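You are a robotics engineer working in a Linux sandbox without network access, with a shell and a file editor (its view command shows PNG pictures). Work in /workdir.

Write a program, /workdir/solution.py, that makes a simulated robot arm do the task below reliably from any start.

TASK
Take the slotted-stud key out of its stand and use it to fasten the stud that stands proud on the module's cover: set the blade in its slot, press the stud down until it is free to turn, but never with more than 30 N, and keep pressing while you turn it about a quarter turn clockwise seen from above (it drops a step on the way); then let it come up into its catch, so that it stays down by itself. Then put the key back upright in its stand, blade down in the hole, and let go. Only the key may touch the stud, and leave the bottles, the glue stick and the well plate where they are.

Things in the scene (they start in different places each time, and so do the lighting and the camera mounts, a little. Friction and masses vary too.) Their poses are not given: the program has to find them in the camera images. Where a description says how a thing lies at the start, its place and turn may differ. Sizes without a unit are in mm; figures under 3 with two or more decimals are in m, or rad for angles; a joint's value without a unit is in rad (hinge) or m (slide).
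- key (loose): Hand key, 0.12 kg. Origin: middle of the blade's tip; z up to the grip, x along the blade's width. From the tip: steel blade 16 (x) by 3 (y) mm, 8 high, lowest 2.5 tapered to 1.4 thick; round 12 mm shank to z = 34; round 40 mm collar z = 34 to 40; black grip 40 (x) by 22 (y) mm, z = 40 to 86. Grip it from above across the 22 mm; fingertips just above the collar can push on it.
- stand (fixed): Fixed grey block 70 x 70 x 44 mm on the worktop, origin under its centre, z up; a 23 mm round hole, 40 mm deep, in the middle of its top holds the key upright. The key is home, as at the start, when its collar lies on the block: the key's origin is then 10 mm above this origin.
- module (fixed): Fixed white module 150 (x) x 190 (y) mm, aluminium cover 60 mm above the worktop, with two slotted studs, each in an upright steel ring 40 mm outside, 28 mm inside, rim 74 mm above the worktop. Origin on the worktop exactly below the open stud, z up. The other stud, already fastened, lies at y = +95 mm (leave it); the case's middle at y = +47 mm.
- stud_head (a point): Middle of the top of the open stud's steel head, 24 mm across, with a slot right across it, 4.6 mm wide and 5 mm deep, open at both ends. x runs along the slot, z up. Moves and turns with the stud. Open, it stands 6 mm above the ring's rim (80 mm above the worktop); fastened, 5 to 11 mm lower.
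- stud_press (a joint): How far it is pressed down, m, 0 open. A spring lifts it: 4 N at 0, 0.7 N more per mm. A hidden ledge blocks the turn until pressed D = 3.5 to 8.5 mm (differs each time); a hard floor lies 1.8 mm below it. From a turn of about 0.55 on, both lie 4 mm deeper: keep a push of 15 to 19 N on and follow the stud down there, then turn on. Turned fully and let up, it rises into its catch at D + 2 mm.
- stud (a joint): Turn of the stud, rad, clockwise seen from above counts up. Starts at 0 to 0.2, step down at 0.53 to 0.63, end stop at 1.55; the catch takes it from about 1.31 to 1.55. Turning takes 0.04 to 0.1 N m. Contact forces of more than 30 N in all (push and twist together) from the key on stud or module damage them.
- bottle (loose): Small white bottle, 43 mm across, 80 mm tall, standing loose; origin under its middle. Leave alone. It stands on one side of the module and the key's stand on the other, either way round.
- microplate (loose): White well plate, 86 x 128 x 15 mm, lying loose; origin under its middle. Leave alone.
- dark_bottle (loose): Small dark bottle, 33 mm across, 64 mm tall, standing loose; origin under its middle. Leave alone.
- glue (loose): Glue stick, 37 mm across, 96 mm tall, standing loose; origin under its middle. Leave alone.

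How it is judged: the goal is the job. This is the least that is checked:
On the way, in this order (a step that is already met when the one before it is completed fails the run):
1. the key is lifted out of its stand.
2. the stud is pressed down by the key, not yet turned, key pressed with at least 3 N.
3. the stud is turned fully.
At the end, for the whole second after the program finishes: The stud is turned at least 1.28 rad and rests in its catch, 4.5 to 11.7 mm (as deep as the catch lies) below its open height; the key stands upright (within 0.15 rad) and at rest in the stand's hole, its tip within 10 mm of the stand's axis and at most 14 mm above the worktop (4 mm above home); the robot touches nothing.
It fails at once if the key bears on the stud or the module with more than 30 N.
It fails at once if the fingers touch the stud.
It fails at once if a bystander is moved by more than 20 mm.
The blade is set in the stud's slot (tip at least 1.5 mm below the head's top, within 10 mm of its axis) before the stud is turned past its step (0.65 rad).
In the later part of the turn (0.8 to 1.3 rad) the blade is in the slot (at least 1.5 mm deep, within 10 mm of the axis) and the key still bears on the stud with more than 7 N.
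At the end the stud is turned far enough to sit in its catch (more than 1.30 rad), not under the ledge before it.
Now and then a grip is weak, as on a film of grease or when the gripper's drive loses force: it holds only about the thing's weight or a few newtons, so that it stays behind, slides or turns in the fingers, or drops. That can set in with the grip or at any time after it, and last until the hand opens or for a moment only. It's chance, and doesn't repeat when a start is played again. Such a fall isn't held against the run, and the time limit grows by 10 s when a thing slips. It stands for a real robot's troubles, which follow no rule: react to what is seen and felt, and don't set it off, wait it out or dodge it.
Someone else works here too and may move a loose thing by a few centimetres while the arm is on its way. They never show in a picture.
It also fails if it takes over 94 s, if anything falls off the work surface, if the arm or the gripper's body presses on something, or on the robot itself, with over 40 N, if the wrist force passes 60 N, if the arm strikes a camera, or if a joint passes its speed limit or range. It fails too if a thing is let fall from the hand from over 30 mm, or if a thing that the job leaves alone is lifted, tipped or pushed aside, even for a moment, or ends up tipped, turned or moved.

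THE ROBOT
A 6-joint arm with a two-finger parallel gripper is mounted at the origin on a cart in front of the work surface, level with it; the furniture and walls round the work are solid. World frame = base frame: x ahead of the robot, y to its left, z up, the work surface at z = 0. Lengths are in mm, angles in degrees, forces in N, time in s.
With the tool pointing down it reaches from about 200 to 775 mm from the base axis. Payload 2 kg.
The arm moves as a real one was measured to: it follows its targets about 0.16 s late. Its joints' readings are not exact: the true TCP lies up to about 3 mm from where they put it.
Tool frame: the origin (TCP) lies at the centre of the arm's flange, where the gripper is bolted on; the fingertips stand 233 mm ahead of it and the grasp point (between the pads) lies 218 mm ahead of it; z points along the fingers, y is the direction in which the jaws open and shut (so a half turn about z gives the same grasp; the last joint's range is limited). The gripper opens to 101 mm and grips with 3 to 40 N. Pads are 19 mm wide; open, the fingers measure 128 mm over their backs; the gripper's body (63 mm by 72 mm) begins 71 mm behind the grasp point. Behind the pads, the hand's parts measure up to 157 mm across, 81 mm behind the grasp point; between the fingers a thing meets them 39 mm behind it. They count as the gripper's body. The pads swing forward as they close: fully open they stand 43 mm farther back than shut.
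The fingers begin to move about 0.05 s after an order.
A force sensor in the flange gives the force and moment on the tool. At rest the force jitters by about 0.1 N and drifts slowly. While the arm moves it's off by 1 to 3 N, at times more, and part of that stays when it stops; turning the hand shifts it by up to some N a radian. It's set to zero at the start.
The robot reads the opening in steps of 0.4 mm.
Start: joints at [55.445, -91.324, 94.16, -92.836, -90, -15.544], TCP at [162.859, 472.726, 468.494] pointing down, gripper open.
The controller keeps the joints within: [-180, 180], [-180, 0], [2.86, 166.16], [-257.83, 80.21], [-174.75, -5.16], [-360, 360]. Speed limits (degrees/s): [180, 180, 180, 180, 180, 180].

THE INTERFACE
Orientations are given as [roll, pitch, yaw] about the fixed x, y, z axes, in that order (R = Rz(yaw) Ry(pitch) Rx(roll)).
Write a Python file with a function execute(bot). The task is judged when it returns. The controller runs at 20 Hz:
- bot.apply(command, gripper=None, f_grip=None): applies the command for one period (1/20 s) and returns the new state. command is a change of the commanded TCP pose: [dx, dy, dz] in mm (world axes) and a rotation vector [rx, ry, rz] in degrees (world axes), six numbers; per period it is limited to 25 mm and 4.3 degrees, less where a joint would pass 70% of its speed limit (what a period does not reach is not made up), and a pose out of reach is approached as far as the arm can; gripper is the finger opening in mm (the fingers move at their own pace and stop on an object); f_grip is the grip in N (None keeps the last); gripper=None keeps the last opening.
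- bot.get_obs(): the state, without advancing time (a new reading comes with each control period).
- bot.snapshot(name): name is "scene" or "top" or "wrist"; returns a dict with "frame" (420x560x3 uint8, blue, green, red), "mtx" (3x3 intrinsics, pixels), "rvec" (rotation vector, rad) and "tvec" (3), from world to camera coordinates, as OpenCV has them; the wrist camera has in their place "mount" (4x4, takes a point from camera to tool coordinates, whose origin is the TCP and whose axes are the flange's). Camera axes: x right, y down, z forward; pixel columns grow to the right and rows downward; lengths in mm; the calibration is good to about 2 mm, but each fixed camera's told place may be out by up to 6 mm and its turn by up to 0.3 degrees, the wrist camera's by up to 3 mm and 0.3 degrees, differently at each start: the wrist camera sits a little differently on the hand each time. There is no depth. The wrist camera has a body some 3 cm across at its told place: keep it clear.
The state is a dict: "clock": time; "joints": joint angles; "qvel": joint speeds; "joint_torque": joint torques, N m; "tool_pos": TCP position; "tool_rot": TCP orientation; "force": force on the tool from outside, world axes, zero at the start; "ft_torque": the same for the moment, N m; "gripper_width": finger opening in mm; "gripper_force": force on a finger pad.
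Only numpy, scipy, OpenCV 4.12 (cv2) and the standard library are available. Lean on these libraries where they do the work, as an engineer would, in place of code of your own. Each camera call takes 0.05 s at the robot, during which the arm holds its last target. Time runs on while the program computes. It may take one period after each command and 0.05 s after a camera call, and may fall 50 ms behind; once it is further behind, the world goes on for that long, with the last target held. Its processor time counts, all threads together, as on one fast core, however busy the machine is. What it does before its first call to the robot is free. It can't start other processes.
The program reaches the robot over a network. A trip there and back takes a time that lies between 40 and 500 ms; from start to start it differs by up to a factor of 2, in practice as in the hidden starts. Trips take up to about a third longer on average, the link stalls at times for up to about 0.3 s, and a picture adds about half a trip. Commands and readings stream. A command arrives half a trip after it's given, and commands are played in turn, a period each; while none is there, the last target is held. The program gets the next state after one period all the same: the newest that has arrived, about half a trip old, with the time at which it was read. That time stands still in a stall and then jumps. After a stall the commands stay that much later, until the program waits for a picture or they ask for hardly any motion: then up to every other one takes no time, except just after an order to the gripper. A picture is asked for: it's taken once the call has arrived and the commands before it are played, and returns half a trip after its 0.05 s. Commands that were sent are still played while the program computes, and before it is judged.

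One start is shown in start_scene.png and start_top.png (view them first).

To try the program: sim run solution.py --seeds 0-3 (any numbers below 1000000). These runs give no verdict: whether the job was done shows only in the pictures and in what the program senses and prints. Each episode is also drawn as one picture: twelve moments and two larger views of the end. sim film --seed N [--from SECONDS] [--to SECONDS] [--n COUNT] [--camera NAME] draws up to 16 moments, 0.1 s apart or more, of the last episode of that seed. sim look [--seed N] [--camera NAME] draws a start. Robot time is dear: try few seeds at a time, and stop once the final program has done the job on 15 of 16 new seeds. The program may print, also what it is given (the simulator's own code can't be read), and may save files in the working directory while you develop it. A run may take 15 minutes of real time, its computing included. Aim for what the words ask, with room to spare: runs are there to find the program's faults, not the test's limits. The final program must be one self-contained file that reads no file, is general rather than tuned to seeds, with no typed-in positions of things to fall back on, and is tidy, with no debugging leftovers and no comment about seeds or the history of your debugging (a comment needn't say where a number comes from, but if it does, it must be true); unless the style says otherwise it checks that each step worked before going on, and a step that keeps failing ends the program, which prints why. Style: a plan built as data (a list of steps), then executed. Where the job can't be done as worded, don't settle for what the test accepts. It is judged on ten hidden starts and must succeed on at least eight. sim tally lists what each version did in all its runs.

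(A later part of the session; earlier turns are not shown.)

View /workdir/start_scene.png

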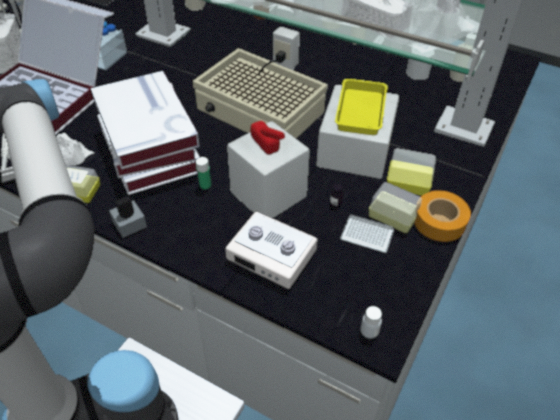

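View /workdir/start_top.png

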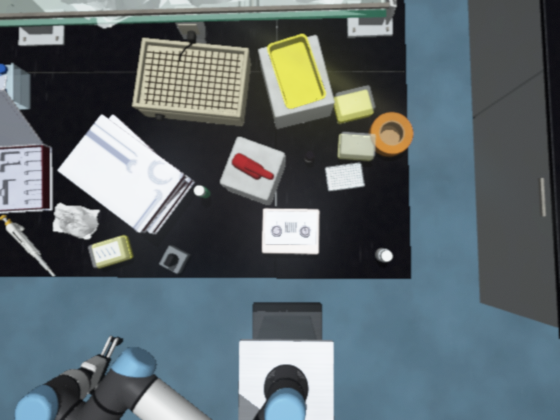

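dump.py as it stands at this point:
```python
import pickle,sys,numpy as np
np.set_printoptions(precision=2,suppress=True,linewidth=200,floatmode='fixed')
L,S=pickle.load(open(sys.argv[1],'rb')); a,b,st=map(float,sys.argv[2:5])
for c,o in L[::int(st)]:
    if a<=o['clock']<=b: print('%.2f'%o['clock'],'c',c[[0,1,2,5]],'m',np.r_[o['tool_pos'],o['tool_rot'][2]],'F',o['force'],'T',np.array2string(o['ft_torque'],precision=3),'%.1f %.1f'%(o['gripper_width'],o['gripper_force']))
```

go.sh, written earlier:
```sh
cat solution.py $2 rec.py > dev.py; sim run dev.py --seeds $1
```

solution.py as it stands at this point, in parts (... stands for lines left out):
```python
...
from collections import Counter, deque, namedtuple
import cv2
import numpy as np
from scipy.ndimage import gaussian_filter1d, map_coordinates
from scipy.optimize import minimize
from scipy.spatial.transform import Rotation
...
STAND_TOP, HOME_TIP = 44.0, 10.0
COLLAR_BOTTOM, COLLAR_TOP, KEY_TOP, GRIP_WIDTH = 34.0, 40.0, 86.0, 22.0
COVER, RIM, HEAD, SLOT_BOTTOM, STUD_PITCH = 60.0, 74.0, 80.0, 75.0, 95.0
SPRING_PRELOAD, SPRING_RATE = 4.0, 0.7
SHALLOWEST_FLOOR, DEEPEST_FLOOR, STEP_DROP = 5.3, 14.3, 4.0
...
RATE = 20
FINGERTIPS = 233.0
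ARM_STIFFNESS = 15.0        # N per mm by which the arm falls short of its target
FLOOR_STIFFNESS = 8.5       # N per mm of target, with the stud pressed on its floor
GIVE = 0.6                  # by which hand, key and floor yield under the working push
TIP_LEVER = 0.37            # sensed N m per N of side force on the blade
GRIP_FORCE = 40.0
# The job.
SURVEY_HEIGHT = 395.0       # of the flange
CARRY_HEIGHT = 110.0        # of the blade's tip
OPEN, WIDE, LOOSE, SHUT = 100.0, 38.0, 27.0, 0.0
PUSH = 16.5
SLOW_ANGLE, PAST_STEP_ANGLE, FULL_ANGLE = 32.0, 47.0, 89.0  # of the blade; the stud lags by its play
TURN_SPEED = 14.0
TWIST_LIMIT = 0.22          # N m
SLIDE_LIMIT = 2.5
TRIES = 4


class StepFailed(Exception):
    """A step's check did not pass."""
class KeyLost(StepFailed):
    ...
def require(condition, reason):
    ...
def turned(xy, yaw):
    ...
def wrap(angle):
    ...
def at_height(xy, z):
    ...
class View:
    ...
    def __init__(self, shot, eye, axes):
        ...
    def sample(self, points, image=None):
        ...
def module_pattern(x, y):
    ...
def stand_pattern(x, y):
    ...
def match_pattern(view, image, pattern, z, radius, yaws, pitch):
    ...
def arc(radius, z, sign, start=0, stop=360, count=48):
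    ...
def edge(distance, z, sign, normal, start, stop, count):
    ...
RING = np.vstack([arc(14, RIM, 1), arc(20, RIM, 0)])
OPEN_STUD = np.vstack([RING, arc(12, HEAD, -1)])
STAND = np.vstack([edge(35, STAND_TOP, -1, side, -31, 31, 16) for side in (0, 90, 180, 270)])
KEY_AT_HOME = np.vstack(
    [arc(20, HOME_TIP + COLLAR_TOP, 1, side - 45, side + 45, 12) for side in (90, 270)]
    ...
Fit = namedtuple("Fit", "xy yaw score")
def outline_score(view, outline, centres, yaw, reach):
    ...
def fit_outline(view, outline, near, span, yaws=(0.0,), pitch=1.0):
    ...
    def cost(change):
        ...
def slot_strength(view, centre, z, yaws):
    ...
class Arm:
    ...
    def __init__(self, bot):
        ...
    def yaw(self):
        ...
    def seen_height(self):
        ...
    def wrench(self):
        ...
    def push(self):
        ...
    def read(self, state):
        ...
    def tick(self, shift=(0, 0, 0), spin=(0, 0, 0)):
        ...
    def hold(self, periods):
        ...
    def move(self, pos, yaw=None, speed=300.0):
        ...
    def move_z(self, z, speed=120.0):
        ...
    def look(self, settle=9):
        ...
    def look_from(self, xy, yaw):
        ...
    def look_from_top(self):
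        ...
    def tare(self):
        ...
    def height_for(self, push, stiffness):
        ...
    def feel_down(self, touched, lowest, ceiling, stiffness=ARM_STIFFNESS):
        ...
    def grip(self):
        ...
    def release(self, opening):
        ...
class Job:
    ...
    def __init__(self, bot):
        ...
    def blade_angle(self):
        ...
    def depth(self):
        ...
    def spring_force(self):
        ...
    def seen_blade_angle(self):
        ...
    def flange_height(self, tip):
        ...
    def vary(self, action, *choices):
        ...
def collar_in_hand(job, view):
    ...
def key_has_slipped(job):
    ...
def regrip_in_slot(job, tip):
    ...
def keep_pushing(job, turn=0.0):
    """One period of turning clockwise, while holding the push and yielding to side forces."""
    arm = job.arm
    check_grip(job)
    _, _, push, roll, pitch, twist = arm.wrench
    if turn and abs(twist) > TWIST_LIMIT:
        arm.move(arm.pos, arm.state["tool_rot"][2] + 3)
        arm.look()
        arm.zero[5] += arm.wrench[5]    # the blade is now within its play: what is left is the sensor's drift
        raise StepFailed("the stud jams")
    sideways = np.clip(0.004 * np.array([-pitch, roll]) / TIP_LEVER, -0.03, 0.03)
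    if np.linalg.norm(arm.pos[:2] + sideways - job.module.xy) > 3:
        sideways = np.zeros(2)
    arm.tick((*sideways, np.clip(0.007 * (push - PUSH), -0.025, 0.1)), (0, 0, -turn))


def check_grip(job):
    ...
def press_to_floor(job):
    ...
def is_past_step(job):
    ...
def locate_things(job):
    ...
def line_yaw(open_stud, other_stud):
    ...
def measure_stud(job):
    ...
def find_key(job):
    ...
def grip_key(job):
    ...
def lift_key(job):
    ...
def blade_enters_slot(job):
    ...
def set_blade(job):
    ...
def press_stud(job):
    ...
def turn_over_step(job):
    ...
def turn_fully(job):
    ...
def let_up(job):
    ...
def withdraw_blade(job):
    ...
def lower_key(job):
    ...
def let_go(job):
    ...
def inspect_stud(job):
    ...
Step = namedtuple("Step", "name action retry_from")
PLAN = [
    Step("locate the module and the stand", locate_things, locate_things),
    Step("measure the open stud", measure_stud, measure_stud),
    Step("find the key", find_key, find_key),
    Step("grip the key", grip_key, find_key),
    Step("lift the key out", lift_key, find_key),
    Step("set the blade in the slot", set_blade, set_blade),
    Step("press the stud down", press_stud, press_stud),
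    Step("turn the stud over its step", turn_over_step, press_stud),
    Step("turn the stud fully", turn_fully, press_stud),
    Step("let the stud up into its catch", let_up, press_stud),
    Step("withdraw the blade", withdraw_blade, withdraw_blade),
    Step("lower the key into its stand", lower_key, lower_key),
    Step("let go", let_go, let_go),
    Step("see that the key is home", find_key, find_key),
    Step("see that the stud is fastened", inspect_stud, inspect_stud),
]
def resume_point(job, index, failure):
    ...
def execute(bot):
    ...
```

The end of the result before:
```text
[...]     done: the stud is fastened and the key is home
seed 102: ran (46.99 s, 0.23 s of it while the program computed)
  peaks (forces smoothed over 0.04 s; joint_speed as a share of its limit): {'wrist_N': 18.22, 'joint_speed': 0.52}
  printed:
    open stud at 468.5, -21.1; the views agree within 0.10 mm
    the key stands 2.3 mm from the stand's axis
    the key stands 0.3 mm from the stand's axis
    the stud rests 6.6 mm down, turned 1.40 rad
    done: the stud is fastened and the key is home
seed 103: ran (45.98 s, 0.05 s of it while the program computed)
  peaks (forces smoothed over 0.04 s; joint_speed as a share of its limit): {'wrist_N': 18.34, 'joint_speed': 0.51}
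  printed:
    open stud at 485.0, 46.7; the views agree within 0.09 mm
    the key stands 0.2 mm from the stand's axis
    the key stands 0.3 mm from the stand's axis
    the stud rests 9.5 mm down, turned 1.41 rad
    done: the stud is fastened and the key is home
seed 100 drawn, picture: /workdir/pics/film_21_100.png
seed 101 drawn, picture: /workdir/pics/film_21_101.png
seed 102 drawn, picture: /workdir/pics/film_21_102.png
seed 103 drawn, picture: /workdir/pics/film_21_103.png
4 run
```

```bash
cd /workdir; sh go.sh 101 | tee o.txt; python3 dump.py $(grep -o 'd/run.*pkl' o.txt) 19.5 37 2 | cut -c1-6,42-
```

```text
seed 101: ran (55.68 s, 0.26 s of it while the program computed)
  peaks (forces smoothed over 0.04 s; joint_speed as a share of its limit): {'wrist_N': 16.55, 'joint_speed': 0.51}
  printed:
    open stud at 563.0, -56.4; the views agree within 0.11 mm
    the key stands 0.1 mm from the stand's axis
    16.9 s, trying to grip the key: the fingers have no firm hold of the grip
    the key stands 0.2 mm from the stand's axis
    38.7 s, trying to turn the stud fully: the stud jams
    the key stands 0.2 mm from the stand's axis
    the stud rests 6.4 mm down, turned 1.40 rad
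    done: the stud is fastened and the key is home
    d/run_43bc0147.pkl
seed 101 drawn, picture: /workdir/pics/film_22_101.png
1 run
19.58  m [ 533.34 -285.64  310.05   11.38] F [ 3.23 -0.05  0.40] T [-0.004  0.039  0.021] 37.9 0.0
19.68  m [ 533.32 -285.62  299.93   11.38] F [2.45 0.39 1.20] T [-0.016  0.036  0.030] 37.9 0.0
19.78  m [ 533.29 -285.60  292.28   11.38] F [3.15 0.14 0.28] T [-0.020  0.021  0.027] 37.9 0.0
19.88  m [ 533.28 -285.61  287.70   11.38] F [ 2.97 -0.43 -0.35] T [-0.002  0.034  0.025] 34.9 0.0
19.98  m [ 533.25 -285.57  285.86   11.38] F [ 2.94 -0.36  0.29] T [-0.009  0.026  0.033] 27.0 0.0
20.08  m [ 533.25 -285.57  285.22   11.38] F [ 3.04 -0.33  0.31] T [0.013 0.041 0.027] 27.0 0.0
20.33  m [ 533.25 -285.57  285.00   11.38] F [ 2.70 -0.18  0.41] T [0.001 0.036 0.016] 27.0 0.0
20.43  m [ 533.25 -285.57  285.00   11.38] F [ 2.55 -0.03  0.49] T [-0.026  0.027  0.024] 27.0 0.0
20.52  m [ 533.26 -285.57  284.96   11.38] F [2.72 0.01 0.47] T [-0.005  0.032  0.028] 27.0 0.0
20.63  m [ 533.26 -285.57  284.48   11.38] F [2.79 0.08 0.62] T [0.000 0.031 0.009] 27.0 0.0
20.73  m [ 533.26 -285.57  284.13   11.38] F [ 2.58 -0.20  0.71] T [-0.018  0.012  0.013] 27.0 0.0
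20.82  m [ 533.25 -285.57  283.78   11.38] F [ 2.78 -0.16  0.82] T [-0.000  0.021  0.023] 27.0 0.0
20.93  m [ 533.25 -285.57  283.36   11.38] F [ 2.57 -0.53  0.86] T [-0.013  0.005  0.001] 27.0 0.0
21.03  m [ 533.25 -285.57  283.02   11.38] F [ 2.63 -0.67  0.65] T [0.013 0.016 0.010] 27.0 0.0
21.12  m [ 533.25 -285.57  282.70   11.38] F [ 2.43 -0.29  0.68] T [-0.013  0.039  0.016] 27.0 0.0
21.23  m [ 533.26 -285.57  282.28   11.38] F [ 3.00 -0.42  0.41] T [0.008 0.035 0.016] 27.0 0.0
21.33  m [ 533.25 -285.57  281.93   11.38] F [ 2.76 -0.30  0.61] T [-0.013  0.021  0.020] 27.0 0.0
21.43  m [ 533.25 -285.57  281.58   11.38] F [ 2.95 -0.29  0.60] T [-0.013  0.030  0.022] 27.0 0.0
21.53  m [ 533.25 -285.56  281.20   11.38] F [ 2.38 -0.41  0.78] T [0.014 0.036 0.015] 27.0 0.0
21.62  m [ 533.25 -285.57  280.87   11.38] F [ 2.81 -0.46  0.61] T [0.015 0.023 0.030] 27.0 0.0
21.73  m [ 533.26 -285.57  280.47   11.38] F [2.04 0.20 3.05] T [0.135 0.276 0.011] 27.0 1.4
21.82  m [ 533.24 -285.55  280.41   11.38] F [0.16 1.63 7.25] T [0.616 0.938 0.014] 27.0 3.5
21.93  m [ 533.22 -285.52  280.35   11.39] F [-1.73  2.54 11.04] T [0.998 1.441 0.030] 27.0 5.3
22.03  m [ 533.22 -285.51  280.53   11.39] F [ 2.48 -0.44  0.88] T [0.038 0.066 0.013] 27.0 0.1
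22.13  m [ 533.25 -285.56  280.99   11.38] F [ 2.87 -0.34  0.50] T [-0.001  0.045  0.002] 27.0 0.0
22.22  m [ 533.26 -285.57  281.26   11.38] F [ 2.96 -0.34  0.33] T [-0.001  0.047  0.042] 27.0 0.0
22.33  m [ 533.25 -285.57  281.38   11.38] F [ 2.89 -0.24  0.08] T [-0.018  0.039  0.022] 27.0 0.0
22.43  m [ 533.26 -285.57  281.40   11.38] F [ 2.91 -0.32  0.39] T [0.006 0.066 0.027] 25.9 0.0
22.53  m [ 533.28 -285.58  281.61   11.39] F [2.52 0.10 2.12] T [0.070 0.094 0.022] 21.0 35.6
22.63  m [ 533.27 -285.58  281.62   11.38] F [2.45 0.12 2.52] T [0.056 0.102 0.029] 21.0 35.6
22.88  m [ 533.28 -285.58  281.62   11.38] F [2.69 0.06 2.74] T [0.035 0.086 0.033] 21.0 35.6
22.98  m [ 533.27 -285.57  281.66   11.39] F [ 3.03 -0.32 -0.34] T [-0.046 -0.014  0.031] 21.0 35.3
23.09  m [ 533.21 -285.54  283.51   11.38] F [ 2.91 -0.91 -2.07] T [0.004 0.071 0.014] 21.0 35.3
23.19  m [ 533.24 -285.57  288.85   11.38] F [ 1.57 -0.49 -1.61] T [0.012 0.077 0.030] 21.0 35.3
23.28  m [ 533.28 -285.59  294.94   11.38] F [ 2.93  0.33 -1.83] T [-0.002  0.076  0.023] 21.0 35.3
23.39  m [ 533.27 -285.58  299.40   11.38] F [ 2.82 -0.55 -0.99] T [-0.003  0.071  0.029] 21.0 35.3
23.49  m [ 533.25 -285.56  300.76   11.38] F [ 2.86 -0.08 -1.65] T [0.008 0.069 0.001] 21.0 35.3
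23.59  m [ 533.24 -285.56  301.15   11.38] F [ 3.08 -0.64 -1.50] T [0.003 0.080 0.008] 21.0 35.3
23.83  m [ 533.24 -285.56  301.30   11.38] F [ 3.08 -0.21 -1.50] T [0.018 0.082 0.006] 21.0 35.3
23.93  m [ 533.23 -285.54  301.43   11.38] F [ 2.76 -0.19 -1.67] T [0.032 0.070 0.006] 21.0 35.3
24.04  m [ 533.22 -285.55  303.70   11.38] F [ 2.87 -0.02 -2.47] T [ 0.002  0.070 -0.003] 21.0 35.3
24.14  m [ 533.25 -285.57  309.71   11.38] F [ 2.72  0.16 -1.86] T [-0.013  0.077  0.031] 21.0 35.3
24.24  m [ 533.30 -285.63  320.56   11.38] F [ 2.64 -0.35 -0.65] T [0.010 0.071 0.019] 21.0 35.3
24.34  m [ 533.40 -285.70  335.66   11.38] F [ 1.81 -1.70 -0.94] T [0.018 0.068 0.009] 21.0 35.3
24.44  m [ 533.45 -285.73  351.90   11.38] F [ 3.00  0.02 -1.07] T [0.003 0.034 0.025] 21.0 35.3
24.54  m [ 533.41 -285.69  365.30   11.38] F [ 2.37 -1.42 -1.22] T [0.014 0.059 0.022] 21.0 35.3
24.63  m [ 533.34 -285.64  373.60   11.38] F [ 3.14 -0.42 -0.96] T [0.008 0.072 0.025] 21.0 35.3
24.74  m [ 533.40 -284.76  379.03   11.32] F [ 2.95 -0.81 -1.04] T [-0.080  0.091  0.019] 21.0 35.3
24.84  m [ 534.08 -279.36  380.66   10.96] F [ 2.80 -0.74 -1.31] T [-0.157  0.085  0.026] 21.0 35.3
24.94  m [ 535.77 -266.97  381.12   10.17] F [ 2.63 -1.50 -1.09] T [-0.159  0.066  0.002] 21.0 35.3
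25.04  m [ 538.58 -246.85  381.29    8.91] F [ 2.91 -1.82  0.48] T [-0.114  0.075  0.001] 21.0 35.3
25.12  m [ 541.49 -225.66  381.38    7.61] F [ 2.08 -0.52 -0.03] T [-0.029  0.076  0.012] 21.0 35.3
25.24  m [ 545.82 -193.41  381.44    5.63] F [ 2.76 -2.20  0.10] T [0.005 0.080 0.002] 21.0 35.3
25.34  549.55 -165.03  381.45    3.87] F [ 2.73 -2.09 -1.29] T [ 0.009  0.046 -0.001] 21.0 35.3
25.43  552.97 -138.87  381.46    2.24] F [ 3.34 -2.92 -0.18] T [0.020 0.066 0.042] 21.0 35.3
25.54  556.86 -108.74  381.51    0.38] F [ 2.47 -0.69 -1.49] T [0.108 0.033 0.005] 21.0 35.3
25.63 559.49 -87.19 381.47  -0.94] F [ 4.02 -1.22 -0.45] T [0.169 0.029 0.041] 21.0 35.3
25.74 561.60 -69.23 381.46  -2.04] F [ 3.17 -0.04 -1.67] T [0.188 0.050 0.029] 21.0 35.3
25.84 562.58 -60.70 380.70  -2.57] F [ 3.39  0.05 -0.57] T [0.123 0.077 0.043] 21.0 35.3
25.93 562.85 -57.97 377.62  -2.75] F [ 3.93 -0.87 -1.54] T [0.047 0.035 0.034] 21.0 35.3
26.03 562.98 -56.85 374.66  -2.85] F [ 4.20 -1.07 -1.29] T [0.031 0.050 0.035] 21.0 35.3
26.14 563.01 -56.54 373.74  -2.88] F [ 3.54 -1.18 -0.86] T [0.029 0.056 0.034] 21.0 35.3
26.23 563.02 -56.47 373.53  -2.89] F [ 3.38 -1.08 -0.81] T [0.004 0.047 0.020] 21.0 35.3
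26.48 563.02 -56.44 373.42  -2.89] F [ 3.51 -1.10 -0.92] T [0.030 0.071 0.041] 21.0 35.3
26.59 563.03 -56.44 373.42  -2.89] F [ 3.65 -1.07 -0.80] T [0.021 0.058 0.023] 21.0 35.3
26.69 563.03 -56.44 373.34  -2.89] F [ 3.56 -1.04 -0.87] T [0.019 0.075 0.047] 21.0 35.3
26.78 563.04 -56.43 372.20  -2.89] F [ 3.69 -0.81 -0.04] T [-0.005  0.049  0.054] 21.0 35.3
26.89 563.04 -56.44 368.09  -2.89] F [ 3.12 -0.76 -0.24] T [-0.010  0.016  0.066] 21.0 35.3
26.99 563.05 -56.45 362.67  -2.89] F [ 3.37 -1.06 -0.43] T [0.017 0.028 0.032] 21.0 35.3
27.08 563.04 -56.44 358.03  -2.89] F [ 3.89  0.09 -0.74] T [-0.007  0.053  0.057] 21.0 35.3
27.19 563.03 -56.44 354.70  -2.89] F [ 3.59 -0.65 -0.95] T [0.005 0.033 0.045] 21.0 35.3
27.29 563.03 -56.44 353.30  -2.89] F [ 3.95 -0.70 -0.72] T [-0.017  0.054  0.036] 21.0 35.3
27.39 563.03 -56.44 352.12  -2.89] F [ 3.89 -0.84 -0.79] T [0.020 0.047 0.041] 21.0 35.3
27.49 563.02 -56.43 350.72  -2.89] F [ 3.47 -0.63 -1.07] T [0.013 0.070 0.042] 21.0 35.3
27.59 563.02 -56.44 349.45  -2.89] F [ 3.46 -0.51 -1.08] T [0.014 0.053 0.019] 21.0 35.3
27.68 563.02 -56.43 348.66  -2.89] F [ 3.35 -1.04 -0.93] T [0.007 0.060 0.033] 21.0 35.3
27.79 563.02 -56.43 348.26  -2.89] F [ 3.54 -0.95 -0.85] T [0.002 0.065 0.042] 21.0 35.3
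28.04 563.02 -56.44 348.11  -2.89] F [ 3.59 -0.97 -1.00] T [0.011 0.038 0.047] 21.0 35.3
28.07 563.02 -56.43 348.11  -2.89] F [ 3.63 -0.95 -0.91] T [-0.010  0.051  0.035] 21.0 35.3
28.24 563.02 -56.43 347.97  -2.89] F [ 3.62 -0.97 -0.92] T [0.033 0.062 0.033] 21.0 35.3
28.33 563.02 -56.43 347.83  -2.89] F [ 3.75 -1.22 -0.80] T [0.009 0.060 0.039] 21.0 35.3
28.43 563.02 -56.44 347.44  -2.89] F [ 3.67 -1.05 -0.45] T [0.000 0.055 0.037] 21.0 35.3
28.53 563.02 -56.44 346.54  -2.89] F [ 3.62 -0.45 -1.09] T [0.012 0.068 0.046] 21.0 35.3
28.64 563.04 -56.43 345.54  -2.89] F [ 3.30 -0.84  3.14] T [0.130 0.358 0.037] 21.0 35.7
28.74 563.03 -56.43 344.42  -2.89] F [ 2.74 -0.88  4.06] T [0.132 0.403 0.028] 21.0 35.8
28.83 563.03 -56.43 343.56  -2.89] F [ 2.22 -0.50  4.72] T [0.144 0.419 0.033] 21.0 35.9
28.90 563.03 -56.42 343.10  -2.89] F [ 2.59 -0.51  5.17] T [0.164 0.443 0.045] 21.0 35.9
28.90 563.03 -56.42 343.10  -2.89] F [ 2.59 -0.51  5.17] T [0.164 0.443 0.045] 21.0 35.9
29.12 563.03 -56.42 342.15  -2.89] F [ 1.80 -0.34  5.85] T [0.185 0.499 0.015] 21.0 36.0
29.24 563.03 -56.41 341.88  -2.89] F [ 1.84 -0.81  6.07] T [0.183 0.500 0.037] 21.4 36.0
29.34 563.03 -56.42 341.49  -2.89] F [ 1.82 -0.65  6.30] T [0.183 0.530 0.023] 21.4 36.1
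29.44 563.03 -56.42 340.89  -2.89] F [ 1.58 -0.33  6.38] T [0.183 0.561 0.025] 21.4 36.1
29.54 563.03 -56.42 340.41  -2.89] F [ 1.45 -0.34  6.78] T [0.208 0.585 0.025] 21.4 36.2
29.63 563.04 -56.42 340.03  -2.89] F [0.71 0.41 9.67] T [0.285 0.814 0.041] 21.4 36.6
29.73 563.03 -56.41 339.79  -2.89] F [ 0.20  0.44 13.28] T [0.394 1.203 0.031] 21.4 37.1
29.83 563.02 -56.40 339.59  -2.89] F [-0.76  0.45 15.87] T [0.479 1.511 0.038] 21.4 37.5
29.93 563.01 -56.39 339.56  -2.88] F [-0.80  0.63 15.69] T [0.472 1.497 0.034] 21.4 37.5
30.04 563.01 -56.39 339.62  -2.89] F [-0.32  0.35 15.24] T [0.471 1.432 0.045] 21.4 37.4
30.14 563.01 -56.39 339.64  -2.89] F [-0.23  0.55 14.89] T [0.468 1.409 0.041] 21.4 37.4
30.24 563.01 -56.39 339.64  -2.88] F [-0.15  0.54 14.96] T [0.460 1.395 0.044] 21.4 37.4
30.33 563.01 -56.38 339.64  -2.91] F [-0.31  0.41 14.87] T [0.428 1.394 0.045] 21.4 37.4
30.44 563.00 -56.39 339.64  -3.57] F [-0.26  0.33 14.37] T [0.457 1.393 0.064] 21.4 37.4
30.54 562.98 -56.38 339.63  -4.70] F [-0.12  0.27 14.62] T [0.430 1.346 0.089] 21.4 37.3
30.62 562.96 -56.37 339.64  -5.78] F [ 0.23  0.86 15.58] T [0.424 1.298 0.094] 21.4 37.3
30.62 562.96 -56.37 339.64  -5.78] F [ 0.23  0.86 15.58] T [0.424 1.298 0.094] 21.4 37.3
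30.83 562.94 -56.37 339.64  -8.43] F [ 1.52 -0.10 14.52] T [0.305 0.949 0.102] 21.4 37.3
30.93 562.94 -56.38 339.66  -9.16] F [ 1.54 -0.59 14.80] T [0.336 0.832 0.084] 21.4 37.3
31.03 562.93 -56.35 339.65 -10.22] F [ 1.64 -0.43 13.90] T [0.385 0.751 0.097] 21.4 37.2
31.13 562.92 -56.32 339.65 -11.50] F [ 2.16  0.13 14.37] T [0.520 0.645 0.110] 21.4 37.2
31.24 562.91 -56.28 339.65 -12.98] F [ 1.95  0.93 13.63] T [0.684 0.618 0.153] 21.4 37.2
31.32 562.90 -56.26 339.64 -14.13] F [ 2.06  0.92 14.36] T [0.766 0.581 0.181] 21.4 37.2
31.44 562.86 -56.31 339.63 -15.77] F [ 1.37 -0.14 14.27] T [0.488 0.750 0.099] 21.4 37.3
31.54 562.86 -56.27 339.61 -17.17] F [ 2.28 -0.33 15.58] T [0.595 0.696 0.133] 21.4 37.3
31.62 562.85 -56.27 339.61 -18.33] F [ 1.78 -0.40 14.43] T [0.549 0.832 0.140] 21.4 37.3
31.74 562.83 -56.28 339.59 -19.97] F [ 3.82 -0.81 14.73] T [0.425 0.455 0.117] 21.4 37.2
31.83 562.83 -56.28 339.57 -21.25] F [ 2.34 -0.92 14.30] T [0.379 0.816 0.126] 21.4 37.1
31.93 562.82 -56.27 339.54 -22.65] F [ 2.18 -1.25 14.29] T [0.378 0.485 0.132] 21.4 37.4
32.03 562.80 -56.26 339.51 -24.05] F [ 3.54 -0.69 14.02] T [0.370 0.184 0.134] 21.4 37.3
32.14 562.79 -56.26 339.47 -25.23] F [ 2.37 -1.36 13.40] T [0.267 0.810 0.137] 21.4 37.1
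32.24 562.77 -56.25 339.42 -25.93] F [ 2.13 -1.56 13.23] T [0.257 0.653 0.125] 21.4 37.0
32.34 562.74 -56.24 339.36 -26.90] F [ 2.32 -0.86 12.95] T [0.353 0.671 0.132] 21.4 37.1
32.44 562.73 -56.22 339.32 -27.78] F [ 2.53 -1.42 13.07] T [0.387 0.604 0.158] 21.4 37.1
32.54 562.72 -56.20 339.28 -28.65] F [ 2.83 -0.51 12.91] T [0.419 0.554 0.179] 21.4 37.1
32.62 562.72 -56.23 339.22 -29.37] F [ 3.46 -1.84 11.23] T [0.244 0.401 0.152] 21.4 36.9
32.73 562.71 -56.25 338.94 -30.34] F [ 4.99 -2.35  7.09] T [ 0.028 -0.095  0.128] 21.4 36.4
32.84 562.72 -56.25 338.83 -31.23] F [ 4.73 -1.53  7.89] T [ 0.068 -0.072  0.146] 21.4 36.4
32.93 562.71 -56.24 338.45 -31.63] F [ 4.45 -2.01  8.15] T [ 0.068 -0.046  0.148] 21.4 36.3
33.04 562.71 -56.24 338.00 -31.80] F [ 4.52 -1.94  8.60] T [ 0.057 -0.035  0.138] 21.4 36.4
33.14 562.72 -56.24 337.70 -31.85] F [ 4.58 -2.05  8.97] T [0.095 0.001 0.166] 21.4 36.4
33.24 562.71 -56.24 337.33 -31.87] F [ 4.10 -1.97  9.32] T [0.084 0.027 0.132] 21.4 36.4
33.33 562.71 -56.24 337.05 -31.87] F [ 4.20 -1.71  9.57] T [0.075 0.052 0.157] 21.4 36.5
33.42 562.71 -56.24 336.77 -31.87] F [ 3.93 -1.80 10.09] T [0.060 0.081 0.137] 21.4 36.5
33.54 562.71 -56.24 336.42 -31.87] F [ 4.38 -2.03 10.18] T [0.076 0.100 0.157] 21.4 36.5
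33.63 562.71 -56.25 336.17 -31.87] F [ 4.13 -1.50 10.21] T [0.086 0.106 0.154] 21.4 36.6
33.74 562.72 -56.25 335.90 -31.87] F [ 3.73 -1.49 12.03] T [0.126 0.265 0.147] 21.4 36.8
33.84 562.72 -56.24 335.78 -31.87] F [ 3.12 -1.77 14.41] T [0.189 0.516 0.139] 21.4 37.2
33.94 562.71 -56.24 335.68 -31.87] F [ 2.60 -1.55 16.06] T [0.230 0.700 0.140] 21.4 37.4
34.04 562.71 -56.23 335.65 -31.87] F [ 2.63 -1.46 16.22] T [0.241 0.718 0.128] 21.4 37.5
34.14 562.70 -56.23 335.73 -31.87] F [ 3.08 -1.88 14.67] T [0.227 0.584 0.151] 21.4 37.4
34.23 562.70 -56.24 335.76 -31.87] F [ 3.22 -1.88 14.21] T [0.209 0.517 0.140] 21.4 37.3
34.33 562.70 -56.24 335.77 -31.87] F [ 3.01 -1.63 13.97] T [0.202 0.495 0.130] 21.4 37.3
34.43 562.71 -56.23 335.76 -31.87] F [ 3.12 -1.95 13.90] T [0.189 0.489 0.140] 21.4 37.3
34.54 562.71 -56.24 335.77 -31.87] F [ 3.20 -1.83 14.18] T [0.197 0.500 0.149] 21.4 37.3
34.64 562.70 -56.23 335.76 -31.87] F [ 3.17 -1.76 14.17] T [0.198 0.495 0.152] 21.4 37.3
34.74 562.69 -56.23 335.75 -31.87] F [ 3.24 -1.82 14.42] T [0.203 0.496 0.128] 21.4 37.3
34.84 562.69 -56.22 335.74 -31.87] F [ 3.18 -1.83 14.35] T [0.182 0.496 0.132] 21.4 37.3
34.94 562.68 -56.22 335.74 -32.15] F [ 3.08 -1.33 14.80] T [0.236 0.472 0.168] 21.4 37.3
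35.04 562.68 -56.20 335.73 -33.08] F [ 3.41 -1.29 14.99] T [0.341 0.428 0.182] 21.4 37.3
35.12 562.67 -56.17 335.72 -34.10] F [ 3.32 -1.14 15.02] T [0.302 0.448 0.158] 21.4 37.3
35.24 562.66 -56.19 335.72 -35.67] F [ 2.76 -2.32 14.98] T [0.182 0.562 0.151] 21.4 37.3
35.34 562.65 -56.19 335.71 -37.06] F [ 3.11 -1.96 14.88] T [0.318 0.464 0.177] 21.4 37.3
35.43 562.64 -56.18 335.70 -38.34] F [ 3.13 -1.99 14.70] T [0.325 0.524 0.194] 21.4 37.3
35.54 562.62 -56.18 335.69 -39.85] F [ 2.92 -1.63 15.22] T [0.337 0.601 0.168] 21.4 37.3
35.63 562.61 -56.17 335.68 -41.14] F [ 2.96 -1.78 14.47] T [0.352 0.579 0.185] 21.4 37.3
35.74 562.61 -56.17 335.69 -42.65] F [ 2.76 -2.53 14.79] T [0.250 0.636 0.194] 21.4 37.3
35.83 562.60 -56.17 335.68 -43.94] F [ 2.90 -2.47 14.56] T [0.283 0.685 0.210] 21.4 37.3
35.94 562.59 -56.16 335.67 -45.45] F [ 2.54 -1.61 15.25] T [0.332 0.607 0.228] 21.4 37.3
36.04 562.58 -56.16 335.66 -46.85] F [ 3.56 -3.33 14.94] T [-0.083  0.276  0.193] 21.4 37.3
36.13 562.57 -56.17 335.67 -48.14] F [ 3.20 -2.84 14.95] T [0.245 0.689 0.223] 21.4 37.3
36.24 562.56 -56.16 335.67 -49.65] F [ 2.84 -2.37 14.67] T [0.318 0.700 0.199] 21.4 37.3
36.33 562.54 -56.15 335.66 -50.94] F [ 2.93 -3.97 15.08] T [-0.068  0.329  0.213] 21.4 37.4
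36.44 562.54 -56.15 335.66 -52.45] F [ 2.35 -2.78 15.04] T [0.328 0.699 0.210] 21.4 37.3
36.53 562.53 -56.15 335.66 -53.74] F [ 2.20 -3.71 15.64] T [0.213 0.636 0.208] 21.4 37.3
36.63 562.52 -56.15 335.65 -55.14] F [ 3.26 -2.20 15.84] T [0.120 0.395 0.209] 21.4 37.4
36.73 562.51 -56.15 335.65 -56.54] F [ 2.83 -2.74 14.84] T [0.345 0.705 0.228] 21.4 37.3
36.83 562.50 -56.15 335.66 -57.82] F [ 2.57 -3.52 15.21] T [0.333 0.718 0.230] 21.4 37.3
36.93 562.49 -56.14 335.66 -59.34] F [ 2.24 -3.23 15.18] T [0.284 0.733 0.233] 21.4 37.3
```

```bash
cd /workdir; python3 - <<'E'
s=open('solution.py').read()
def R(a,b):
    global s
    assert s.count(a)==1,a
    s=s.replace(a,b)
R("    if turn and abs(twist) > TWIST_LIMIT:","    # The sensor's zero creeps as the hand turns; a jam builds up much faster than this can follow.\n    arm.zero[5] += np.clip(twist - TURNING_TWIST, 0, 0.003 * turn)\n    if turn and twist > TWIST_LIMIT:")
R("        arm.zero[5] += arm.wrench[5]    # the blade is now within its play: what is left is the sensor's drift\n","")
R("TWIST_LIMIT = 0.22          # N m","TURNING_TWIST, TWIST_LIMIT = 0.1, 0.22  # N m")
open('solution.py','w').write(s)
E
sim run solution.py --seeds 200-207 | grep -v drawn
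```

```text
seed 200: ran (46.57 s, 0.05 s of it while the program computed)
  peaks (forces smoothed over 0.04 s; joint_speed as a share of its limit): {'wrist_N': 17.42, 'joint_speed': 0.53}
  printed:
    open stud at 533.3, -29.2; the views agree within 0.09 mm
    the key stands 0.1 mm from the stand's axis
    the key stands 0.2 mm from the stand's axis
    the stud rests 8.0 mm down, turned 1.41 rad
    done: the stud is fastened and the key is home
seed 201: ran (50.61 s, 0.17 s of it while the program computed)
  peaks (forces smoothed over 0.04 s; joint_speed as a share of its limit): {'wrist_N': 18.23, 'joint_speed': 0.5}
  printed:
    open stud at 567.7, -40.6; the views agree within 0.11 mm
    the key stands 0.4 mm from the stand's axis
    the key stands 0.1 mm from the stand's axis
    the stud rests 9.7 mm down, turned 1.41 rad
    done: the stud is fastened and the key is home
seed 202: ran (46.79 s, 0.07 s of it while the program computed)
  peaks (forces smoothed over 0.04 s; joint_speed as a share of its limit): {'wrist_N': 16.53, 'joint_speed': 0.52}
  printed:
    open stud at 537.4, -36.0; the views agree within 0.08 mm
    the key stands 0.4 mm from the stand's axis
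    the key stands 0.6 mm from the stand's axis
    the stud rests 11.0 mm down, turned 1.41 rad
    done: the stud is fastened and the key is home
seed 203: ran (50.48 s, 0.05 s of it while the program computed)
  peaks (forces smoothed over 0.04 s; joint_speed as a share of its limit): {'wrist_N': 17.64, 'joint_speed': 0.49}
  printed:
    open stud at 546.9, -58.1; the views agree within 0.15 mm
    the key stands 0.1 mm from the stand's axis
    the key stands 0.3 mm from the stand's axis
    the stud rests 7.7 mm down, turned 1.40 rad
    done: the stud is fastened and the key is home
seed 204: ran (46.6 s, 0.17 s of it while the program computed)
  peaks (forces smoothed over 0.04 s; joint_speed as a share of its limit): {'wrist_N': 17.88, 'joint_speed': 0.49}
  printed:
    open stud at 522.2, -16.0; the views agree within 0.05 mm
    the key stands 0.4 mm from the stand's axis
    the key stands 0.3 mm from the stand's axis
    the stud rests 10.5 mm down, turned 1.36 rad
    done: the stud is fastened and the key is home
seed 205: ran (49.26 s, 0.05 s of it while the program computed)
  peaks (forces smoothed over 0.04 s; joint_speed as a share of its limit): {'wrist_N': 17.7, 'joint_speed': 0.49}
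  printed:
    open stud at 559.5, -68.2; the views agree within 0.11 mm
    the key stands 3.1 mm from the stand's axis
    weak grip: the key has slid 3.2 mm, finger force 44 N
    the key stands 0.4 mm from the stand's axis
    the stud rests 8.1 mm down, turned 1.43 rad
    done: the stud is fastened and the key is home
seed 206: ran (47.21 s, 0.27 s of it while the program computed)
  peaks (forces smoothed over 0.04 s; joint_speed as a share of its limit): {'wrist_N': 16.33, 'joint_speed': 0.5}
  printed:
    open stud at 554.9, -53.8; the views agree within 0.09 mm
    the key stands 0.0 mm from the stand's axis
    the key stands 0.2 mm from the stand's axis
    the stud rests 6.5 mm down, turned 1.41 rad
    done: the stud is fastened and the key is home
seed 207: ran (47.87 s, 0.06 s of it while the program computed)
  peaks (forces smoothed over 0.04 s; joint_speed as a share of its limit): {'wrist_N': 16.68, 'joint_speed': 0.49}
  printed:
    open stud at 538.9, -106.4; the views agree within 0.11 mm
    the key stands 0.3 mm from the stand's axis
    the key stands 0.2 mm from the stand's axis
    the stud rests 6.5 mm down, turned 1.41 rad
    done: the stud is fastened and the key is home
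8 run
```

```bash
cd /workdir; sim run solution.py --seeds 208-215 | grep -v drawn; ls pics | grep '_205'; cp pics/film_*_205.png m2.png
```

View /workdir/m2.png

```text
seed 208: ran (45.46 s, 0.1 s of it while the program computed)
  peaks (forces smoothed over 0.04 s; joint_speed as a share of its limit): {'wrist_N': 18.27, 'joint_speed': 0.53}
  printed:
    open stud at 490.5, 102.2; the views agree within 0.09 mm
    the key stands 0.3 mm from the stand's axis
    the key stands 0.5 mm from the stand's axis
    the stud rests 9.6 mm down, turned 1.41 rad
    done: the stud is fastened and the key is home
seed 209: ran (46.66 s, 0.1 s of it while the program computed)
  peaks (forces smoothed over 0.04 s; joint_speed as a share of its limit): {'wrist_N': 17.42, 'joint_speed': 0.49}
  printed:
    open stud at 535.5, -54.0; the views agree within 0.10 mm
    the key stands 0.6 mm from the stand's axis
    the key stands 0.1 mm from the stand's axis
    the stud rests 5.8 mm down, turned 1.40 rad
    done: the stud is fastened and the key is home
seed 210: ran (47.12 s, 0.15 s of it while the program computed)
  peaks (forces smoothed over 0.04 s; joint_speed as a share of its limit): {'wrist_N': 17.1, 'joint_speed': 0.51}
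  printed:
    open stud at 540.7, -27.4; the views agree within 0.09 mm
    the key stands 0.6 mm from the stand's axis
    the key stands 0.4 mm from the stand's axis
    the stud rests 8.8 mm down, turned 1.41 rad
    done: the stud is fastened and the key is home
seed 211: ran (45.63 s, 0.05 s of it while the program computed)
  peaks (forces smoothed over 0.04 s; joint_speed as a share of its limit): {'wrist_N': 16.5, 'joint_speed': 0.5}
  printed:
    open stud at 545.1, -72.5; the views agree within 0.09 mm
    the key stands 0.1 mm from the stand's axis
    the key stands 0.1 mm from the stand's axis
    the stud rests 6.2 mm down, turned 1.40 rad
    done: the stud is fastened and the key is home
seed 212: ran (47.97 s, 0.24 s of it while the program computed)
  peaks (forces smoothed over 0.04 s; joint_speed as a share of its limit): {'wrist_N': 20.25, 'joint_speed': 0.51}
  printed:
    open stud at 472.0, -37.6; the views agree within 0.07 mm
    the key stands 0.4 mm from the stand's axis
    the key stands 0.2 mm from the stand's axis
    44.4 s, trying to see that the stud is fastened: the slot seems to lie at 0.54 rad
    the stud rests 5.7 mm down, turned 1.36 rad
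    done: the stud is fastened and the key is home
seed 213: ran (48.4 s)
  peaks (forces smoothed over 0.04 s; joint_speed as a share of its limit): {'wrist_N': 17.36, 'joint_speed': 0.53}
  printed:
    open stud at 554.3, -30.5; the views agree within 0.07 mm
    the key stands 0.6 mm from the stand's axis
    the key stands 0.2 mm from the stand's axis
    the stud rests 10.5 mm down, turned 1.41 rad
    done: the stud is fastened and the key is home
seed 214: ran (46.89 s, 0.13 s of it while the program computed)
  peaks (forces smoothed over 0.04 s; joint_speed as a share of its limit): {'wrist_N': 18.4, 'joint_speed': 0.51}
  printed:
    open stud at 481.7, 0.6; the views agree within 0.13 mm
    the key stands 0.5 mm from the stand's axis
    the key stands 0.3 mm from the stand's axis
    the stud rests 8.0 mm down, turned 1.41 rad
    done: the stud is fastened and the key is home
seed 215: ran (47.69 s, 0.05 s of it while the program computed)
  peaks (forces smoothed over 0.04 s; joint_speed as a share of its limit): {'wrist_N': 17.13, 'joint_speed': 0.53}
  printed:
    open stud at 582.6, -150.3; the views agree within 0.08 mm
    the key stands 0.5 mm from the stand's axis
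    the key stands 0.5 mm from the stand's axis
    the stud rests 8.2 mm down, turned 1.38 rad
    done: the stud is fastened and the key is home
8 run
film_30_205.png
```

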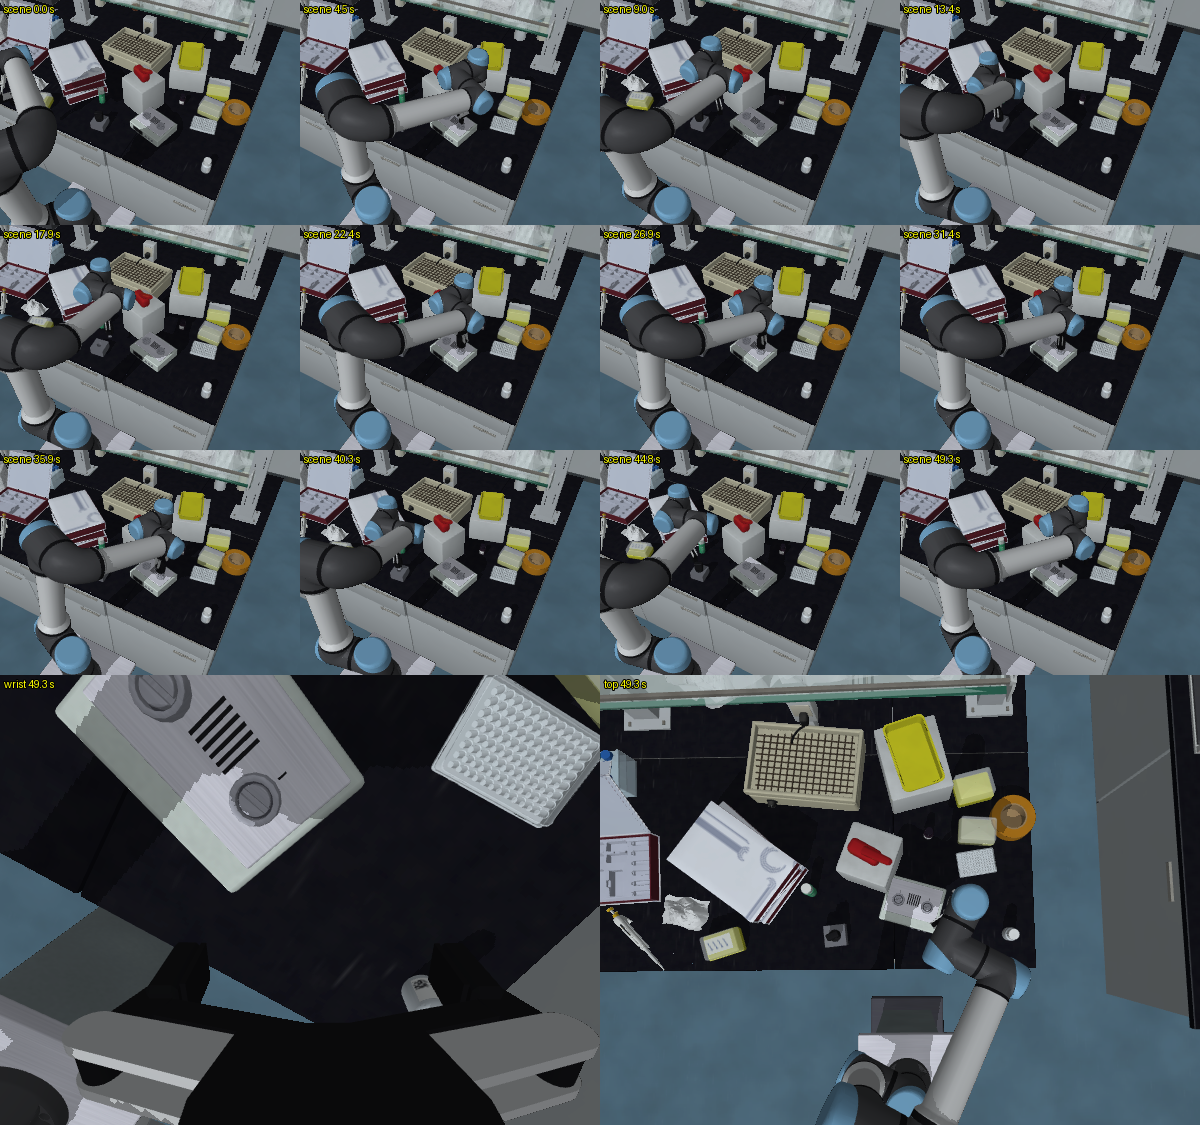

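```bash
cd /workdir; python3 -c "
import cv2,glob,numpy as np
o=[]
for s in range(200,216):
    im=cv2.imread(glob.glob('pics/film_*_%d.png'%s)[0]); a=im[675:875,120:380]; b=cv2.resize(im[830:990,750:1050],(375,200)); t=np.hstack([a,b]); cv2.putText(t,str(s),(5,20),0,.7,(0,255,255),2); o.append(t)
o+=[o[0]*0]*2
cv2.imwrite('m.png',np.vstack([np.hstack(o[i:i+3]) for i in range(0,18,3)]))"; sim tally; grep -n "DBG\|seed" solution.py; awk 'length>120' solution.py; rm -rf dbg_solution.py dev.py p0.py p1.py p2.py i1.py exp.py vis.py t.py t2.py t3.py t4.py o.txt __pycache__
```

View /workdir/m.png

```text
version 1, p0.py: 1 runs, on seeds 1; peak wrist force 0 N, highest fall 0 mm, largest shift of a thing to be left alone 0 mm
version 2, p1.py: 1 runs, on seeds 1; peak wrist force 8 N, highest fall 0 mm, largest shift of a thing to be left alone 0 mm
version 3, p2.py: 1 runs, on seeds 1; peak wrist force 15 N, highest fall 0 mm, largest shift of a thing to be left alone 0 mm
version 4, dev.py: 4 runs, on seeds 2-5; peak wrist force 24 N, highest fall 0 mm, largest shift of a thing to be left alone 0 mm
version 5, dev.py: 6 runs, on seeds 10-15; peak wrist force 30 N, highest fall 0 mm, largest shift of a thing to be left alone 0 mm
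version 6, dev.py: 1 runs, on seeds 12; peak wrist force 17 N, highest fall 0 mm, largest shift of a thing to be left alone 0 mm
version 7, dev.py: 1 runs, on seeds 16; peak wrist force 11 N, highest fall 89 mm, largest shift of a thing to be left alone 0 mm
version 8, dev.py: 1 runs, on seeds 16; peak wrist force 12 N, highest fall 1 mm, largest shift of a thing to be left alone 0 mm
version 9, dev.py: 1 runs, on seeds 16; peak wrist force 52 N, highest fall 8 mm, largest shift of a thing to be left alone 0 mm
version 10, solution.py: 4 runs, on seeds 100-103; peak wrist force 19 N, highest fall 0 mm, largest shift of a thing to be left alone 0 mm
version 11, dev.py: 1 runs, on seeds 101; peak wrist force 17 N, highest fall 0 mm, largest shift of a thing to be left alone 0 mm
version 12, solution.py as it stands: 16 runs, on seeds 200-215; peak wrist force 20 N, highest fall 0 mm, largest shift of a thing to be left alone 0 mm
```

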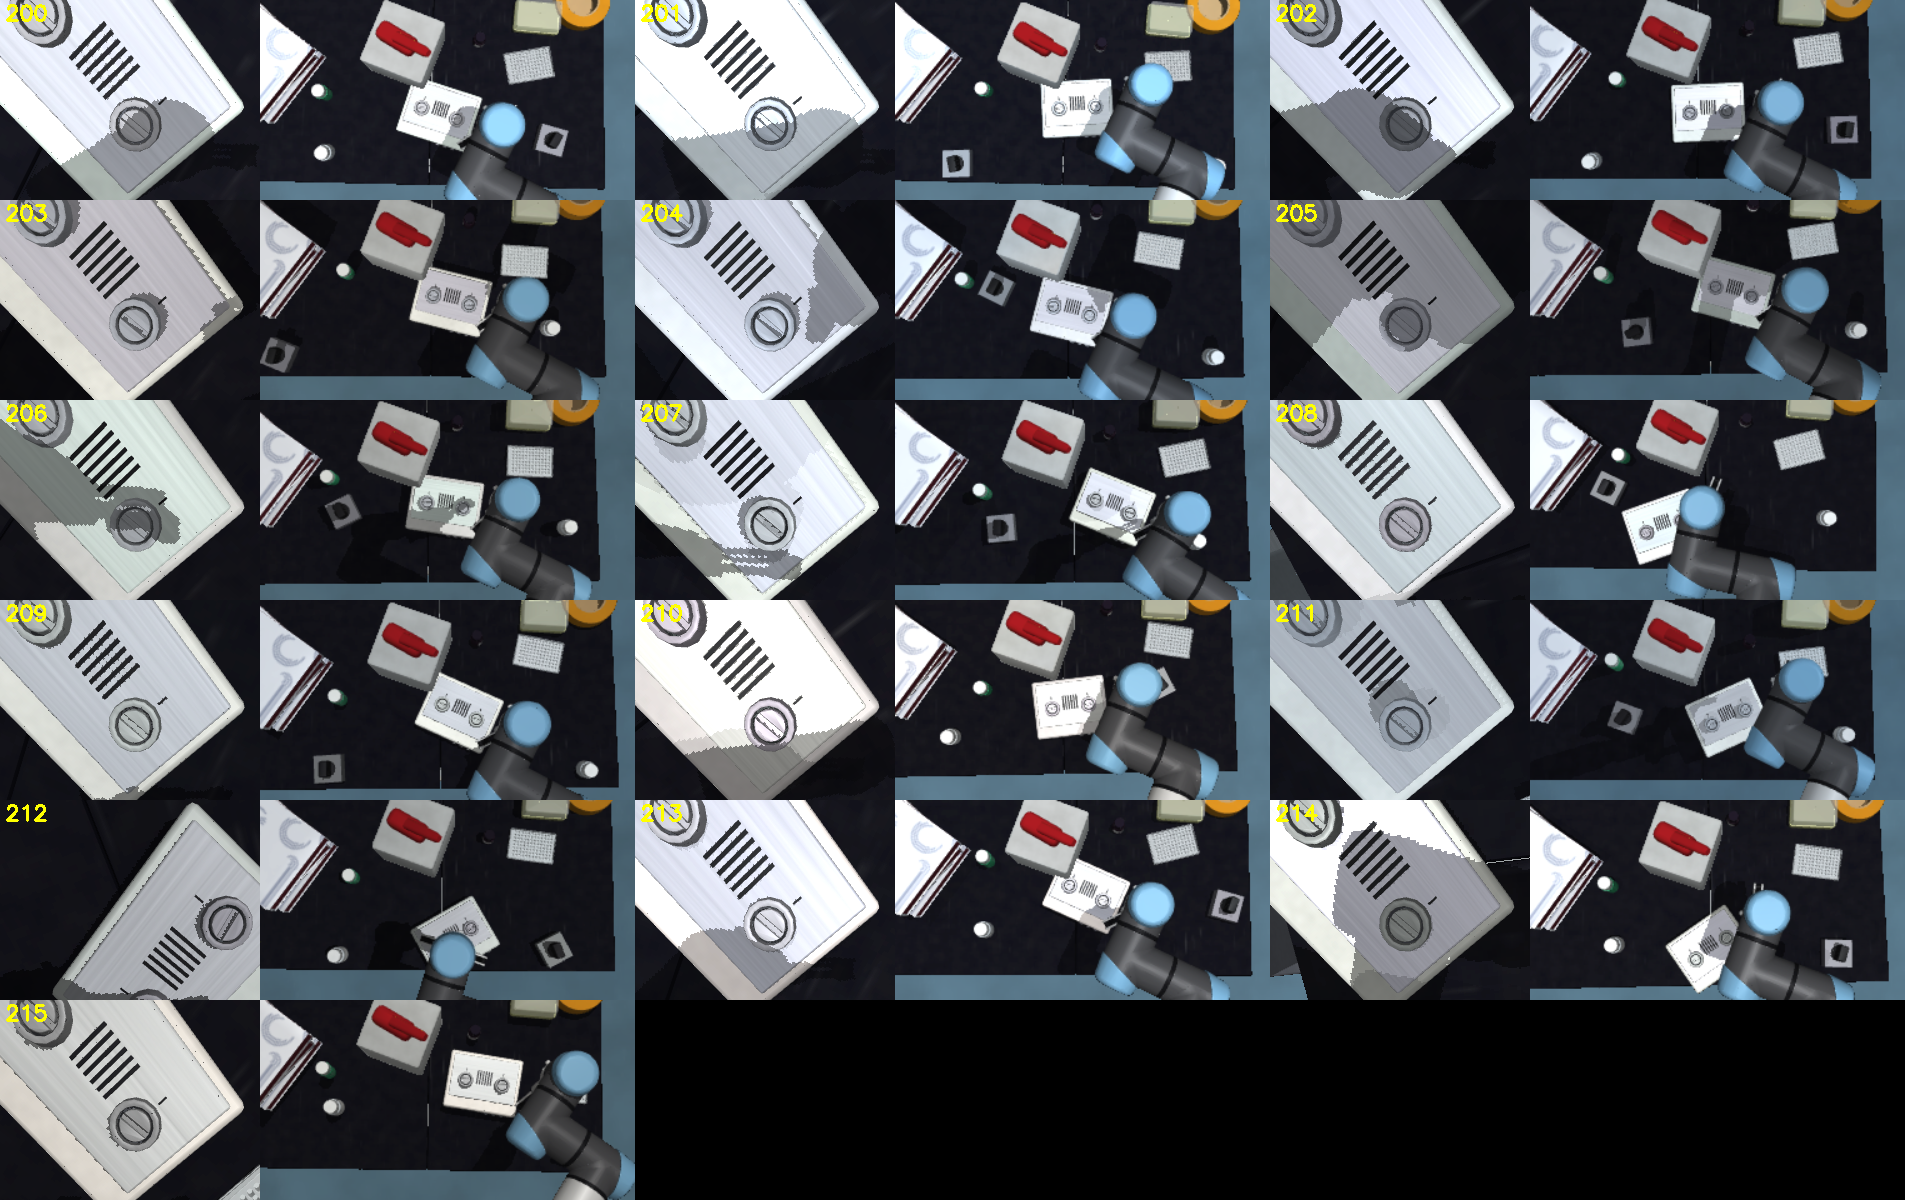

